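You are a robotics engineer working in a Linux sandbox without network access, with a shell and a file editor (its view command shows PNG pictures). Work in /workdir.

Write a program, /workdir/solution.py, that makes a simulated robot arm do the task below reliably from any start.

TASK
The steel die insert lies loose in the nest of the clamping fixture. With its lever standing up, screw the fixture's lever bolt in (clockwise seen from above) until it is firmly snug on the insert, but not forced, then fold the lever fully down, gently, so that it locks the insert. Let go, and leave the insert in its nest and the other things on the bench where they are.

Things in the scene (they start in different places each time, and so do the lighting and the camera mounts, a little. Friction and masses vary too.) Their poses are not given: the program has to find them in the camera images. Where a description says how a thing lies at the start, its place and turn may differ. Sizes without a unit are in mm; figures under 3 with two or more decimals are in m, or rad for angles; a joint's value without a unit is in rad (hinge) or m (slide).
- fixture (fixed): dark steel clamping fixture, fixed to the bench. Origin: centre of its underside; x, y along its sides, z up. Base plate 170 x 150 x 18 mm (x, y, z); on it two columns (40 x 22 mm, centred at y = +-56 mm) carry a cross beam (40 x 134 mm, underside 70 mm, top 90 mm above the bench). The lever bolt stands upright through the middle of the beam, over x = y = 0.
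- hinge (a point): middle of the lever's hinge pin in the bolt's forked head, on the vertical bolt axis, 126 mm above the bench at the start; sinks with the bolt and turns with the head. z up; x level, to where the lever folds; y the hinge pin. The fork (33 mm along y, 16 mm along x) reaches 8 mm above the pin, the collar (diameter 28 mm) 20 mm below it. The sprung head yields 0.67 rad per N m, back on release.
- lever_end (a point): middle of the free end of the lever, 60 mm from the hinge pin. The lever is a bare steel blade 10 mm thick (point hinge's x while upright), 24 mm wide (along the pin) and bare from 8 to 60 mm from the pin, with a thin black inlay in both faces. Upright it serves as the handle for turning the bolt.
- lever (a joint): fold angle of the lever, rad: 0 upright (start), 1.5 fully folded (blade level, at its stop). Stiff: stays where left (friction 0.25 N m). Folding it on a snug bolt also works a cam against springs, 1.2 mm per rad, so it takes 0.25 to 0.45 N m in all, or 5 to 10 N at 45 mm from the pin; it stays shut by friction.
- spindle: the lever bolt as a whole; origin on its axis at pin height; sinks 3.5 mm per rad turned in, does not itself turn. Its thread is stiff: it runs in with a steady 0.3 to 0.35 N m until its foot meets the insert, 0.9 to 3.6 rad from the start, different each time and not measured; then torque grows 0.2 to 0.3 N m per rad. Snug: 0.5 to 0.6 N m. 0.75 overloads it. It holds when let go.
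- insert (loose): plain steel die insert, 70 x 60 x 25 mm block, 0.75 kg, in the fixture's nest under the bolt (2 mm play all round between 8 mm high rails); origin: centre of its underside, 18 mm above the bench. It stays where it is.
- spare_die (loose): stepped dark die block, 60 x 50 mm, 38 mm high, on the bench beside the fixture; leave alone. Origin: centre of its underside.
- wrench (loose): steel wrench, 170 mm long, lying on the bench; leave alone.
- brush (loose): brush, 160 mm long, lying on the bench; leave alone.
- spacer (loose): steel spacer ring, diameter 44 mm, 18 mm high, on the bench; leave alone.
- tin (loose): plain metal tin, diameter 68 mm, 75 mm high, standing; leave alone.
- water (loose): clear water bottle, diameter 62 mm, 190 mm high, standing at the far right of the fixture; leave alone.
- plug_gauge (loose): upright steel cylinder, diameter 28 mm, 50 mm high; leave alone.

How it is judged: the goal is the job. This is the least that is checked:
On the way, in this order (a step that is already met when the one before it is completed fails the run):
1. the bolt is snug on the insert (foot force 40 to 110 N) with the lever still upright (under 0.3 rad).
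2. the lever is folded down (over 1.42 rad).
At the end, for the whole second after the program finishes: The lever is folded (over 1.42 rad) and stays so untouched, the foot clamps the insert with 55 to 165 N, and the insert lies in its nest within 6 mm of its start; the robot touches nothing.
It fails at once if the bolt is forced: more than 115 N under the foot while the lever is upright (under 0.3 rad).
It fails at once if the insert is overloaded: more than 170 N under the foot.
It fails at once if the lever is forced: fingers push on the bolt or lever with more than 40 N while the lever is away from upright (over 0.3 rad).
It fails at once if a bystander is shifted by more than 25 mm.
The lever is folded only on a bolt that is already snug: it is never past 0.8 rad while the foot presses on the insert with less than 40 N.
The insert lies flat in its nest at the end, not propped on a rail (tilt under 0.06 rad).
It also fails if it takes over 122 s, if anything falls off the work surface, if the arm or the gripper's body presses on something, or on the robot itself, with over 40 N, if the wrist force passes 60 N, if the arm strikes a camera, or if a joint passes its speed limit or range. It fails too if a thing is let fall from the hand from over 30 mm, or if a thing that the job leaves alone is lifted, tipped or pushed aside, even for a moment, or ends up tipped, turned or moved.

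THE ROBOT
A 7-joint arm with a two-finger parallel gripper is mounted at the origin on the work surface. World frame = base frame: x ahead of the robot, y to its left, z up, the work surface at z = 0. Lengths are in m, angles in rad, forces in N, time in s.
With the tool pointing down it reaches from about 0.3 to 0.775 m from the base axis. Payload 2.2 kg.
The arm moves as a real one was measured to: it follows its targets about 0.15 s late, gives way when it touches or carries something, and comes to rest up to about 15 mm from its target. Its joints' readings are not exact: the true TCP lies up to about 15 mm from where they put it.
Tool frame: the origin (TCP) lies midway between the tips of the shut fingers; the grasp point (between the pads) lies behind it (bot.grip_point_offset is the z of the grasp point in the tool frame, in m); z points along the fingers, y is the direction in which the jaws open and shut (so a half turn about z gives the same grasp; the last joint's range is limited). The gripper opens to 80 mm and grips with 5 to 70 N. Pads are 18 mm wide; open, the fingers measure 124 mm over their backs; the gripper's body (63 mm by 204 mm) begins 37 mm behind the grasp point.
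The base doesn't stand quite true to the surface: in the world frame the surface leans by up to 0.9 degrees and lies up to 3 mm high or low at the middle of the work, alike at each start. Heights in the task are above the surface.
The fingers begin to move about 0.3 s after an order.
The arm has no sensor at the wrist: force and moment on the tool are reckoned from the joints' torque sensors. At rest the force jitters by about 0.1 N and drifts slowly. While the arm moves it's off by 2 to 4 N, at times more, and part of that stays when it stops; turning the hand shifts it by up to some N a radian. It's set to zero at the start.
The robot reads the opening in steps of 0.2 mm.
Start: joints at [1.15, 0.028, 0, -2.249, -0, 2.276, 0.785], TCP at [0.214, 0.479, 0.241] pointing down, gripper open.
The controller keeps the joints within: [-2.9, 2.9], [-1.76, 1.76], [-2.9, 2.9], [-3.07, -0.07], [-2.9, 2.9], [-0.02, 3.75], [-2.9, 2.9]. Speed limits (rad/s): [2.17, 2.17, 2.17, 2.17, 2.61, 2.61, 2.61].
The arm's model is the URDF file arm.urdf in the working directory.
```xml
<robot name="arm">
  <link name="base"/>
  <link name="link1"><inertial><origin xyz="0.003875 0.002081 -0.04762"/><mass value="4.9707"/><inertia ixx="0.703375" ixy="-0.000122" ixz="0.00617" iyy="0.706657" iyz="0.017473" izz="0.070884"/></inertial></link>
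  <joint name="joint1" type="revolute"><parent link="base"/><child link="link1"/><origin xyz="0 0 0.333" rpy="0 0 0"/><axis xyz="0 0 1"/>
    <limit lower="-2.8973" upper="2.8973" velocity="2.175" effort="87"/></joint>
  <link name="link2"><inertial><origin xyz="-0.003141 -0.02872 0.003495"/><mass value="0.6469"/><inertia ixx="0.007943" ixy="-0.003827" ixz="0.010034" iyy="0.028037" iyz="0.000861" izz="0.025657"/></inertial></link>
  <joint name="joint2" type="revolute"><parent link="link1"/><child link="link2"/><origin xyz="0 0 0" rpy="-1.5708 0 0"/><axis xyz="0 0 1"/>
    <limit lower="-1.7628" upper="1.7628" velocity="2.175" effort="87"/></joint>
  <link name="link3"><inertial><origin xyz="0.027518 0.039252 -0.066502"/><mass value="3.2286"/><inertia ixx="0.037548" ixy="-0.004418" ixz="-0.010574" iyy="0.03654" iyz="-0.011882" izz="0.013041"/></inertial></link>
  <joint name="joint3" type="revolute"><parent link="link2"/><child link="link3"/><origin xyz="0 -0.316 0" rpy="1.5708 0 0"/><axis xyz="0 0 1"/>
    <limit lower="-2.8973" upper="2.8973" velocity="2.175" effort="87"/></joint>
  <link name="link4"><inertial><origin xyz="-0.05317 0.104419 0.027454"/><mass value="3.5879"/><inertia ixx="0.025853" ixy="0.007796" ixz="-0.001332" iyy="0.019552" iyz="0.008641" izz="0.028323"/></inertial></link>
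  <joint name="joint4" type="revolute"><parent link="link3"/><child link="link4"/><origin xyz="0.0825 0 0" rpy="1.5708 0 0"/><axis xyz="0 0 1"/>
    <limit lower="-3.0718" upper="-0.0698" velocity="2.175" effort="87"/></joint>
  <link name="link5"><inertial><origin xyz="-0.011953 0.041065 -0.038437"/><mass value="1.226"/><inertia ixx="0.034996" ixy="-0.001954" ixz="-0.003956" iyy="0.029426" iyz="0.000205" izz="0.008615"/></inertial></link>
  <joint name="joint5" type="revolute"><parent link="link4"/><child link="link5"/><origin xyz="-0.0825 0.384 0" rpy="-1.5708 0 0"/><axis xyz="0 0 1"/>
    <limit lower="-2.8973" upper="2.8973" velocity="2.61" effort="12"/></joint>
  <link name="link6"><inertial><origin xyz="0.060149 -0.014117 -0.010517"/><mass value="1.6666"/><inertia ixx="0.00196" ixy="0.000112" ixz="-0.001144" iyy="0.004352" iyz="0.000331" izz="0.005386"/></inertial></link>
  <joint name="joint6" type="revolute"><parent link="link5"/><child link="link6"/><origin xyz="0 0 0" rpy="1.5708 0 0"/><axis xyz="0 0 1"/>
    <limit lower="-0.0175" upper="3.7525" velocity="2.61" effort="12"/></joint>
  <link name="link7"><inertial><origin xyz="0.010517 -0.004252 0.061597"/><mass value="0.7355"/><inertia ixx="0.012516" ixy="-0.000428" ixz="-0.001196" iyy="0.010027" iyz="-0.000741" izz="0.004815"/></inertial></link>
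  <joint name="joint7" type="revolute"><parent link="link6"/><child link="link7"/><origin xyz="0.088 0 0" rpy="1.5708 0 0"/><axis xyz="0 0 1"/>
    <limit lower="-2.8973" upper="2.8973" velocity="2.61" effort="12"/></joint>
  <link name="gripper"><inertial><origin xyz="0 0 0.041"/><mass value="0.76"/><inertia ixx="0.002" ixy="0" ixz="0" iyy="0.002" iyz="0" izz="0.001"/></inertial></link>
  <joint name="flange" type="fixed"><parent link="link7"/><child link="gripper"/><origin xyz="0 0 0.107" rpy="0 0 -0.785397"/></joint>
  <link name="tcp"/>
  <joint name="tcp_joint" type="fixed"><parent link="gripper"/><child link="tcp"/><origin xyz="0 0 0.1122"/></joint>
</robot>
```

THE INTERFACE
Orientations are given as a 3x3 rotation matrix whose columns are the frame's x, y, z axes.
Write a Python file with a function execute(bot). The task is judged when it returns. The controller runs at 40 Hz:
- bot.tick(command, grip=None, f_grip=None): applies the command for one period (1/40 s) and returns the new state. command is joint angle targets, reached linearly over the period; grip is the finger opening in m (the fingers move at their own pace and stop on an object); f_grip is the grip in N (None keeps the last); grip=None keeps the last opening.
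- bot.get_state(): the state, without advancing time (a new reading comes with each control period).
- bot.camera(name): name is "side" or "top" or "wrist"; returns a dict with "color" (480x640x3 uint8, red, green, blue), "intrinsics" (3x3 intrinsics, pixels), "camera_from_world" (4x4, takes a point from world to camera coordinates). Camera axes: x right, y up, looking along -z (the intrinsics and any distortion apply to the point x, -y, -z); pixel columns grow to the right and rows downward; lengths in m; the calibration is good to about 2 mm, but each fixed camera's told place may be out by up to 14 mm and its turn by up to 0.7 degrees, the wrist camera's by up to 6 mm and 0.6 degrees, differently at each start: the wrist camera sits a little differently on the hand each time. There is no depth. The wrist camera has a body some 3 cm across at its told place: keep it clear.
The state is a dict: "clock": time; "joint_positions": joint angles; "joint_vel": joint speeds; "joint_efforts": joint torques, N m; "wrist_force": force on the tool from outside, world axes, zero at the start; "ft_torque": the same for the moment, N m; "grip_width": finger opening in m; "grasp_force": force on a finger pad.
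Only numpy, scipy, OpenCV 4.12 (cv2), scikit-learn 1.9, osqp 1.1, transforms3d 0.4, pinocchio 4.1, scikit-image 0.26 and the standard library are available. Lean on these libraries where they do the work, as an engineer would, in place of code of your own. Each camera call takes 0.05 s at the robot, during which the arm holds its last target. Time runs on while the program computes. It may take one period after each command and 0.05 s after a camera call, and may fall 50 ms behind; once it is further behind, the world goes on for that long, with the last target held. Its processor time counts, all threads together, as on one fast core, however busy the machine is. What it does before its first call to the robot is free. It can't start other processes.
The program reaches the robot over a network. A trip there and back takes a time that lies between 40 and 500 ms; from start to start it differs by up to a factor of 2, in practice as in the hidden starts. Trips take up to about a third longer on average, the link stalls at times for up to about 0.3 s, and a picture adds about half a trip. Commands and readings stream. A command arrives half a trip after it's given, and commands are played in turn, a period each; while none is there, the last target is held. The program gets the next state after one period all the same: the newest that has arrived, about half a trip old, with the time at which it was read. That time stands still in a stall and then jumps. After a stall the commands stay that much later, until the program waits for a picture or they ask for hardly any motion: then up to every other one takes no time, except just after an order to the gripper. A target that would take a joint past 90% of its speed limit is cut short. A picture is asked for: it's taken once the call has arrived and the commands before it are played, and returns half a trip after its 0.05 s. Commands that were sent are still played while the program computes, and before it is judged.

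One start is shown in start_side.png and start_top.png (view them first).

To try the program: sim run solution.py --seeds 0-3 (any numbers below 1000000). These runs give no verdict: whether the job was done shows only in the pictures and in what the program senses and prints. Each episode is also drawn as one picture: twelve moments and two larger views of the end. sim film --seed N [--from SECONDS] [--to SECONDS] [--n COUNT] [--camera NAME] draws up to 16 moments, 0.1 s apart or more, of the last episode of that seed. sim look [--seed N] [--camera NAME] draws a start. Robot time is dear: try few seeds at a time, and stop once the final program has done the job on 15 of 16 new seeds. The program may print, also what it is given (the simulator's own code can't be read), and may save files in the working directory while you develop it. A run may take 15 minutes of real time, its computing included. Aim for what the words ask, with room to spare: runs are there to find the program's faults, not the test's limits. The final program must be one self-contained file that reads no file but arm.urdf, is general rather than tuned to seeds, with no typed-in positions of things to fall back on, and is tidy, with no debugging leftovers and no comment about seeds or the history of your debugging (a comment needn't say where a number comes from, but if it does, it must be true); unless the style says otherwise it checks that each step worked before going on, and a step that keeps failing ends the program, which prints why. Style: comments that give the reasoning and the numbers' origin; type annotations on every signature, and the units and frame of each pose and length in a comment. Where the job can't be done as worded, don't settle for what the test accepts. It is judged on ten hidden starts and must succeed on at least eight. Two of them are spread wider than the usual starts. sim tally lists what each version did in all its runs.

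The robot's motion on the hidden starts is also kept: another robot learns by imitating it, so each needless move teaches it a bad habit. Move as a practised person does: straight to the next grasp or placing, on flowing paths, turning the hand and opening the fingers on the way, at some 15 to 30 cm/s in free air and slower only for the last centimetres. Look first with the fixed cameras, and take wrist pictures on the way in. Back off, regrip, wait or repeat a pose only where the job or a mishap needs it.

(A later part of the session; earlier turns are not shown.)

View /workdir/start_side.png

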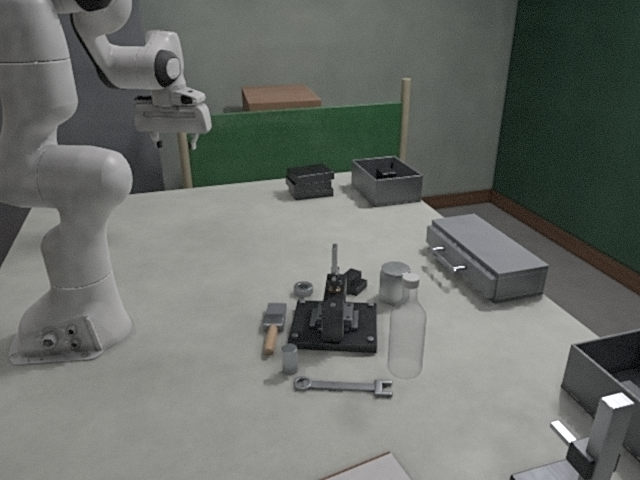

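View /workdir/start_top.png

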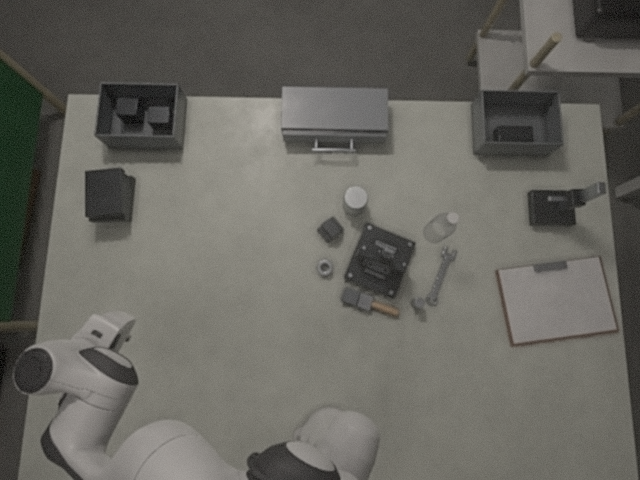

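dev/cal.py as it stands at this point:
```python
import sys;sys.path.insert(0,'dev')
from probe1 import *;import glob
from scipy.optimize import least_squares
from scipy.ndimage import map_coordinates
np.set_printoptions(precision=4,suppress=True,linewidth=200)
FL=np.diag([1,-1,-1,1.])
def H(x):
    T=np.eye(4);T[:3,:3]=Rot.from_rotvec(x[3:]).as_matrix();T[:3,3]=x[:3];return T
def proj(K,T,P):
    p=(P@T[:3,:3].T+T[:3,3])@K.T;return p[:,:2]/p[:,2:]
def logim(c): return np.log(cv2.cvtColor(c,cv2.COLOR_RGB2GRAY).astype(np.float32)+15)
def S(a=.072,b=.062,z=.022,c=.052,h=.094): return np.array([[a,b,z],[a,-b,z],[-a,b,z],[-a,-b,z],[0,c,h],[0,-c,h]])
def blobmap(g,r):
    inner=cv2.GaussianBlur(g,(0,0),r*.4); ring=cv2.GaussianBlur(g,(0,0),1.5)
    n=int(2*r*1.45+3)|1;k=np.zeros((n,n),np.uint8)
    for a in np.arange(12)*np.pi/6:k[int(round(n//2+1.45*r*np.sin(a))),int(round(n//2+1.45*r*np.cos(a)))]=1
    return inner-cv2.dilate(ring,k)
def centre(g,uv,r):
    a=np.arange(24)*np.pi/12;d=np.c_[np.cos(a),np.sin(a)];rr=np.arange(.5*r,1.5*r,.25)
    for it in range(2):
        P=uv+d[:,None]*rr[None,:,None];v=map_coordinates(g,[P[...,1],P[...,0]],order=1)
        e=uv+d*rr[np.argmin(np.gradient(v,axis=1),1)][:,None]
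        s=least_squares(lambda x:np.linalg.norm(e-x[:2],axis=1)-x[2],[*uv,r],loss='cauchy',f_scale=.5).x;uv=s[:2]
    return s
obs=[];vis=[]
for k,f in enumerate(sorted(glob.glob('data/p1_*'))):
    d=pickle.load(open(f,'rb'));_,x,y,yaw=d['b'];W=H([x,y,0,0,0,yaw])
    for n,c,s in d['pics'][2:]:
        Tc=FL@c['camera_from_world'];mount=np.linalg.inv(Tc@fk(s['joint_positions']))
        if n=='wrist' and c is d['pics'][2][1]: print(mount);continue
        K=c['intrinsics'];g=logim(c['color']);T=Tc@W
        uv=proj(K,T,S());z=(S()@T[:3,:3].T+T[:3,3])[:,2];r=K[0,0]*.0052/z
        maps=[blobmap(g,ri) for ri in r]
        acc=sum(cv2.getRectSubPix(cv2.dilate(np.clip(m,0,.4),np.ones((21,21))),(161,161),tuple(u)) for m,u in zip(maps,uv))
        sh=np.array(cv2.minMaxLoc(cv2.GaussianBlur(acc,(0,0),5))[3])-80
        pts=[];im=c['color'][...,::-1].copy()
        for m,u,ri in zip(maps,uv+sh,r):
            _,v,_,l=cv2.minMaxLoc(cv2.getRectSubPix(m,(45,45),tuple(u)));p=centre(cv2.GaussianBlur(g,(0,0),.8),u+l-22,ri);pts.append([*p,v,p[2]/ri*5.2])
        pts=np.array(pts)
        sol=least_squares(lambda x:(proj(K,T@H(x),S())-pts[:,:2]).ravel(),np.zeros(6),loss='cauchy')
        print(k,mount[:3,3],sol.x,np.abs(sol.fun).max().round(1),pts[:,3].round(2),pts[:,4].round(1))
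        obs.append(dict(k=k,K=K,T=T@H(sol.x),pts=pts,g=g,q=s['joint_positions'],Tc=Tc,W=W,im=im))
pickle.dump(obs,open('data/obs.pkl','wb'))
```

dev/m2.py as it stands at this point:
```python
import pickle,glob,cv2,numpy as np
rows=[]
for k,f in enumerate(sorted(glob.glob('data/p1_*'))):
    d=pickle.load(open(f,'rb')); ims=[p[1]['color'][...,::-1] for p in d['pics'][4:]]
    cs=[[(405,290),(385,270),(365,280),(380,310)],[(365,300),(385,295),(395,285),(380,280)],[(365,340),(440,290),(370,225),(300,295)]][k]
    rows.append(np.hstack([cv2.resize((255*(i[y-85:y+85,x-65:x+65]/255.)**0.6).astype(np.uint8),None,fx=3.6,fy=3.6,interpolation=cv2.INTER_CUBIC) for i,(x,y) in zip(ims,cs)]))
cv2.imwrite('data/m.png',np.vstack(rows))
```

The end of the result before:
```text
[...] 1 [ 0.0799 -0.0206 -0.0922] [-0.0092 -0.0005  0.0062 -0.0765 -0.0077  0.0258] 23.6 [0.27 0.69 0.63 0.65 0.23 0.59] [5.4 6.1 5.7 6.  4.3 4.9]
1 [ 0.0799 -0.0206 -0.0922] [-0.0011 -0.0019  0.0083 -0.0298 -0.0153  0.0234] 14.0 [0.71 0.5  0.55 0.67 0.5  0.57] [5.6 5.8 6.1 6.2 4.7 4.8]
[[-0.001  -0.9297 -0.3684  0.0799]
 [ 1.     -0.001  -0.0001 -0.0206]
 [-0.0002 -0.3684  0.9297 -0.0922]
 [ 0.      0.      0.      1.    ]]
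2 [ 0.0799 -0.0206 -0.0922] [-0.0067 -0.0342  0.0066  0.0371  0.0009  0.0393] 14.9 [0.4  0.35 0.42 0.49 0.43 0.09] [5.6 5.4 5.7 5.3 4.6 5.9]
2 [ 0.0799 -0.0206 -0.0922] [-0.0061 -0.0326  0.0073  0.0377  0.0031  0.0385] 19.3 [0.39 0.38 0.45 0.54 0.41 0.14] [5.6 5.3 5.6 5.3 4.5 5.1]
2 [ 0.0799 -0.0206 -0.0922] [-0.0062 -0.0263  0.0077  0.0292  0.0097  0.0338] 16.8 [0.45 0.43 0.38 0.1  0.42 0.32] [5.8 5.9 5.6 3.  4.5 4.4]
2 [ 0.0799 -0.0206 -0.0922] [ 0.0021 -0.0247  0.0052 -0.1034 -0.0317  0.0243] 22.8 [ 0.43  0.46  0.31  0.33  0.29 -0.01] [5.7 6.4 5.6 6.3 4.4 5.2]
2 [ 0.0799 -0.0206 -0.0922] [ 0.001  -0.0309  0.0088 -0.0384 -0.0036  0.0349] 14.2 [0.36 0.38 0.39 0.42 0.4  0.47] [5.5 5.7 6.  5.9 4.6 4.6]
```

```bash
cd /workdir; cat > dev/cal2.py <<'E'
src=open('dev/cal.py').read().split('obs=[]')[0];exec(src)
obs=pickle.load(open('data/obs.pkl','rb'));n=len(obs)
def res(x):
    P=S(.072,*x[:1],.022,*x[1:3]);return np.concatenate([((proj(o['K'],o['T']@H(x[3+6*i:9+6*i]),P)-o['pts'][:,:2])*(o['pts'][:,2:3]>.25)).ravel() for i,o in enumerate(obs)])
s=least_squares(res,np.r_[.062,.052,.094,np.zeros(6*n)],loss='soft_l1',x_scale=.01);print(s.x[:3],np.abs(s.fun).reshape(n,-1).max(1))
# plate and beam outlines fix the scale
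def rect(a,b,z): return np.array([[a,b,z],[-a,b,z],[-a,-b,z],[a,-b,z]])
Ts=[o['T']@H(s.x[3+6*i:9+6*i]) for i,o in enumerate(obs)]
geo=np.r_[.072,s.x[0],.022,s.x[1:3]]
for it,w in enumerate([7,4,2.5]):
    E=[]
    for o,T in zip(obs,Ts):
        cam=np.linalg.inv(T)[:3,3];e=[]
        for R,top in ((rect(.085,.075,.018),0),(rect(.02,.067,.09),1)):
            for j in range(4):
                A,B=R[j],R[(j+1)%4];out=(A+B)/2*[1,1,0];out/=np.linalg.norm(out)
                if (cam-A)@out>0:
                    if top: continue
                    A=A*[1,1,0];B=B*[1,1,0]
                for u in np.linspace(.05,.95,14):
                    P=A+(B-A)*u;p=proj(o['K'],T,np.array([P,P+(B-A)*.01,P+out*.001]));t=p[1]-p[0];nn=np.array([t[1],-t[0]])/np.linalg.norm(t);nn*=np.sign(nn@(p[2]-p[0]))
                    r=np.arange(-w,w,.25);Q=p[0]+r[:,None]*nn;v=np.exp(map_coordinates(cv2.GaussianBlur(o['g'],(0,0),.7),[Q[:,1],Q[:,0]],order=1));gr=np.gradient(v)
                    if v[-1]-v[0]>60 and v[-1]>170: e.append([*P,*Q[gr.argmax()],*nn])
        E.append(np.array(e))
    def res(x):
        r=[]
        for i,(o,T,e) in enumerate(zip(obs,Ts,E)):
            T=T@H(x[5+6*i:11+6*i]);r+=[((proj(o['K'],T,S(*x[:5]))-o['pts'][:,:2])*(o['pts'][:,2:3]>.25)).ravel(),.5*((proj(o['K'],T,e[:,:3])-e[:,3:5])*e[:,5:]).sum(1)]
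        return np.concatenate(r)
    s=least_squares(res,np.r_[geo,np.zeros(6*n)],loss='cauchy',f_scale=.5,x_scale=.01,max_nfev=30);geo=s.x[:5];Ts=[T@H(s.x[5+6*i:11+6*i]) for i,T in enumerate(Ts)]
    print(geo*1e3,np.median(np.abs(s.fun)),[len(e) for e in E])
ims=[]
for o,T in zip(obs,Ts):
    im=o['im'].copy()
    for R in (rect(.085,.075,.018),rect(.02,.067,.09),rect(.005,.012,.186)): cv2.polylines(im,[(proj(o['K'],T,R)*16).astype(np.int32)],True,(0,0,255),1,cv2.LINE_AA,4)
    for p in proj(o['K'],T,S(*geo)): cv2.circle(im,tuple(p.round().astype(int)),2,(0,255,0),-1)
    ims.append(im);o['T']=T
cv2.imwrite('data/m.png',np.vstack([np.hstack([ims[j] for j in (i,i+2,i+4)]) for i in (0,5,10)]))
pickle.dump(obs,open('data/obs2.pkl','wb'))
for k in range(3):
    O=[o for o in obs if o['k']==k]
    def r(x):
        out=[]
        for o in O:
            M0=np.linalg.inv(o['Tc']@fk(o['q']));Mt=M0@H(np.r_[0,0,0,x[3:6]]);Mt[:3,3]+=x[:3]
            E=np.linalg.inv(o['W']@H(x[6:]))@fk(o['q'])@Mt@o['T'];out+=[*((E@[0,0,.17,1])[:3]-[0,0,.17])*1e3,*Rot.from_matrix(E[:3,:3]).as_rotvec()*200]
        return np.r_[out,x[2]*100]
    s=least_squares(r,np.zeros(12));print(k,'mount',s.x[:3]*1e3,np.degrees(s.x[3:6]),'fix',s.x[6:9]*1e3,np.degrees(s.x[9:]));print(s.fun[:-1].reshape(-1,6).round(2))
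E
python dev/cal2.py
```

View /workdir/data/m.png

```text
[0.0601 0.0559 0.0922] [ 0.1173  0.1969  0.3424  0.3727  0.2191 17.2544  8.1813  0.1642  0.2589  0.2269 14.4191  6.5414  2.3705 12.43    0.1862]
[72.33   60.2934 24.1008 56.2317 94.5943] 0.12564147091654154 [39, 35, 40, 25, 60, 54, 65, 52, 28, 52, 61, 66, 56, 30, 48]
[72.3166 60.2868 24.1031 56.2235 94.6066] 0.12293174560166605 [39, 35, 35, 23, 47, 49, 56, 52, 33, 38, 43, 69, 48, 26, 46]
[72.3027 60.2749 24.1501 56.2196 94.6318] 0.12264835342866832 [39, 35, 40, 25, 44, 45, 52, 54, 34, 35, 42, 58, 47, 25, 49]
0 mount [5.4934 3.2089 0.5206] [ 0.1483 -1.3165  4.6825] fix [ 9.4024 -5.4121  7.3005] [-0.7885 -0.6042 -2.7033]
[[ 0.17 -0.48 -0.04  0.19  0.14 -0.33]
 [-0.2   0.25 -0.22 -0.23 -0.25 -0.07]
 [ 0.12  0.07  0.05  0.17 -0.02  0.23]
 [ 0.04  0.02  0.12 -0.09  0.04  0.01]
 [-0.12  0.14  0.1  -0.04  0.09  0.16]]
1 mount [7.186  5.9905 0.6056] [ 0.023  -2.0192  4.2959] fix [-6.9444 -5.9098  4.4771] [-0.8293 -0.416  -3.2609]
[[ 0.04 -0.47  0.    0.25 -0.05 -0.27]
 [ 0.04  0.31 -0.03 -0.36  0.09  0.12]
 [-0.04  0.09 -0.06  0.05 -0.22  0.  ]
 [ 0.11 -0.04 -0.03  0.06  0.07  0.03]
 [-0.15  0.11  0.13 -0.    0.11  0.13]]
2 mount [16.7558 12.7909 -4.6844] [-1.8894 -2.6195 11.1178] fix [ -8.1277 -28.7271  14.8405] [-2.7896 -1.1468 -9.5084]
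[[  0.82  -1.63   0.55   1.03  -0.18   0.78]
 [ -0.39   0.74   1.29  -0.43   0.14   1.4 ]
 [ 10.87  -0.86   0.48   1.24  12.43   1.42]
 [ -8.97  11.69  -1.15 -13.79 -10.82  -4.47]
 [ -2.33  -9.94  -1.17  11.95  -1.57   0.87]]
```

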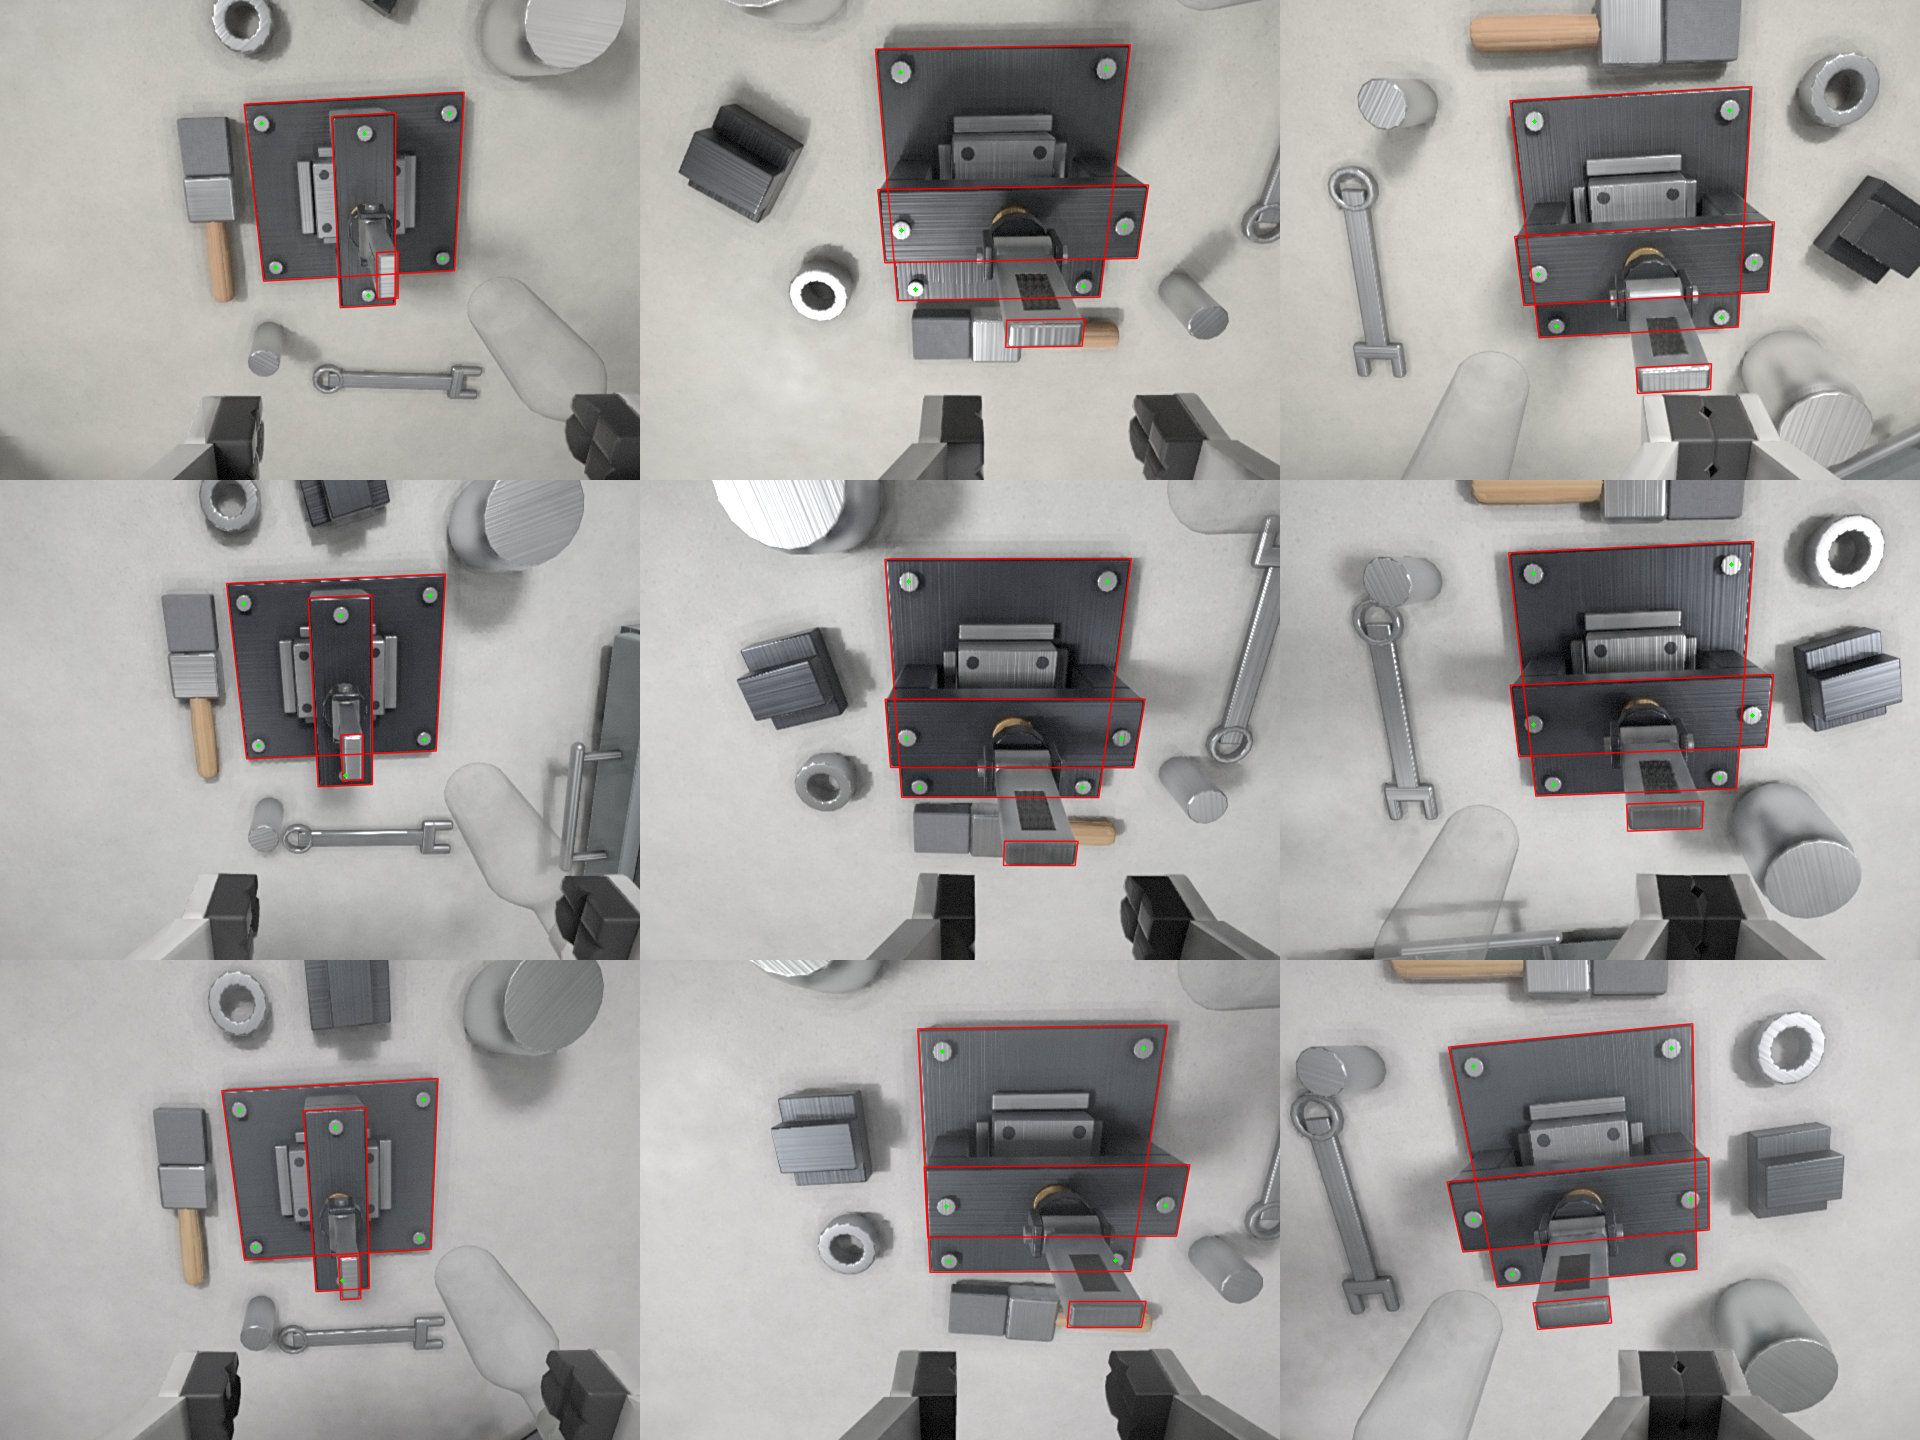

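```bash
cd /workdir; cat > dev/cal3.py <<'E'
src=open('dev/cal.py').read().split('obs=[]')[0];exec(src)
obs=pickle.load(open('data/obs2.pkl','rb'));del obs[13]
K=obs[0]['K'];M0=np.linalg.inv(obs[0]['Tc']@fk(obs[0]['q']))
def corners(g,show=False):
    out=[]
    for side in (-1,1):
        u0=proj(K,np.linalg.inv(M0),np.array([[.009,side*.04,0]]))[0]
        k1=np.zeros((49,49),np.float32);k2=k1.copy()
        k1[21:24,27:45]=1;k1[25:28,27:45]=-1;k2[25:37,19:23]=1;k2[25:37,24:28]=-1
        if side<0:k1=k1[:,::-1];k2=k2[:,::-1]
        r=[cv2.filter2D(g,-1,k/np.abs(k).sum()*2) for k in (k1,k2)]
        sc=np.minimum(*r)+.5*(r[0]+r[1]);c=u0.round().astype(int)
        _,v,_,l=cv2.minMaxLoc(sc[c[1]-35:c[1]+36,c[0]-35:c[0]+36]);out.append([*(c+l-35),v])
    return np.array(out)
C=[];ims=[]
for i in range(40):
    im=cv2.imread(f'data/w/{i}.png');c=corners(logim(im[...,::-1].copy()));C.append(c.ravel())
    for p in c:im[int(p[1]),int(p[0])]=(0,0,255);ims.append(cv2.resize(im[int(p[1])-15:int(p[1])+20,int(p[0])-20:int(p[0])+20],None,fx=3,fy=3,interpolation=0))
cv2.imwrite('data/m.png',np.vstack([np.hstack(ims[i*16:i*16+16]) for i in range(5)]))
C=np.array(C);print(C.mean(0),C.std(0),C.min(0),C.max(0),(C[:,3]-C[:,0]).std(),(C[:,4]-C[:,1]).std())
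Ki=np.linalg.inv(K);P=[]
for uv in (C.mean(0)[:2],C.mean(0)[3:5]):
    P.append(M0[:3,:3]@Ki@np.r_[uv,1])
for z in (0,-.001,-.002): print(z,[(M0[:3,3]+d*(z-M0[2,3])/d[2])*1e3 for d in P])
P=np.array([M0[:3,3]+d*(0-M0[2,3])/d[2] for d in P])
def shift(c): return least_squares(lambda x:(proj(K,np.linalg.inv(M0),P-x)-c[:,:2]).ravel(),np.zeros(3)).x*1e3
X=np.array([shift(c.reshape(2,3)) for c in C]);print(X.std(0),np.linalg.norm(X,axis=1).round(1))
for k in range(3):
    O=[o for o in obs if o['k']==k]
    def r(x):
        out=[]
        for o in O:
            Mt=M0.copy();Mt[:3,:3]=Rot.from_rotvec([x[3],x[4],0]).as_matrix()@Mt[:3,:3];Mt[:3,3]+=x[:3]
            E=np.linalg.inv(o['W']@H(x[6:]))@fk(o['q'])@Mt@o['T'];out+=[*((E@[0,0,.17,1])[:3]-[0,0,.17])*1e3,*Rot.from_matrix(E[:3,:3]).as_rotvec()*200]
        return np.r_[out,x[2]*1000,x[5]]
    s=least_squares(r,np.zeros(12));print(k,'mount',s.x[:3]*1e3,np.degrees(s.x[3:5]),'fix',s.x[6:9]*1e3,np.degrees(s.x[9:]),np.abs(s.fun).max())
    print('   eff at tcp',(s.x[:3]+np.cross([s.x[3],s.x[4],0],-M0[:3,3]))*1e3,'fingers',shift(corners(O[1]['g'])),shift(C[k].reshape(2,3)),corners(O[1]['g']).ravel())
E
python dev/cal3.py
```

View /workdir/data/m.png

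```text
[250.325  384.425    2.2723 563.525  386.075    1.9511] [ 8.9033 11.267   0.6904 10.4259 11.0372  0.7294] [227.     359.       1.1835 541.     360.       0.6837] [267.     403.       3.7885 580.     404.       3.6649] 7.423610981186986 5.601562282078099
0 [array([  4.1303, -40.0285,   0.    ]), array([ 3.5055, 41.6474,  0.    ])]
-0.001 [array([  4.9521, -39.8182,  -1.    ]), array([ 4.3341, 40.9721, -1.    ])]
-0.002 [array([  5.7739, -39.6079,  -2.    ]), array([ 5.1627, 40.2968, -2.    ])]
[2.7838 2.2781 2.6731] [3.4 4.  4.2 2.3 5.5 6.3 4.2 2.8 2.2 3.1 6.4 2.8 4.9 3.6 2.8 6.6 3.6 5.9 4.8 3.3 1.6 2.6 2.1 4.6 7.4 4.2 4.  4.2 5.  3.4 4.3 4.5 2.2 6.5 3.9 6.2 4.3 8.  2.8 4.4]
0 mount [ 3.6881 -3.947   0.0019] [-0.4728  0.2029] fix [ 9.702  -4.3834  7.7554] [-0.7127 -0.6081  2.1339] 0.6538601239714337
   eff at tcp [ 4.0147 -3.1859  0.1146] fingers [ 1.9173 -2.0979  1.4579] [ 2.1657 -2.3025  1.1691] [258.     396.       1.3599 573.     394.       1.1908]
1 mount [ 5.652  -1.1617  0.0039] [0.309 0.046] fix [-6.5886 -6.2748  5.0322] [-0.7672 -0.414   1.4758] 0.6437308750393482
   eff at tcp [ 5.726  -1.6592  0.1793] fingers [ 3.9461 -1.1132 -0.9053] [ 1.5883  3.6328 -0.2607] [256.     394.       1.8272 563.     396.       1.7559]
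2 mount [2.6744 2.6949 0.0022] [-0.2037  0.2688] fix [ -2.5332 -28.862    6.352 ] [-0.5318  0.1414  2.1169] 0.7325727426092504
   eff at tcp [3.107  3.0228 0.3037] fingers [ 2.202   3.7085 -0.4092] [ 3.9461 -1.1132 -0.9053] [237.     392.       1.6345 547.     390.       1.3978]
```

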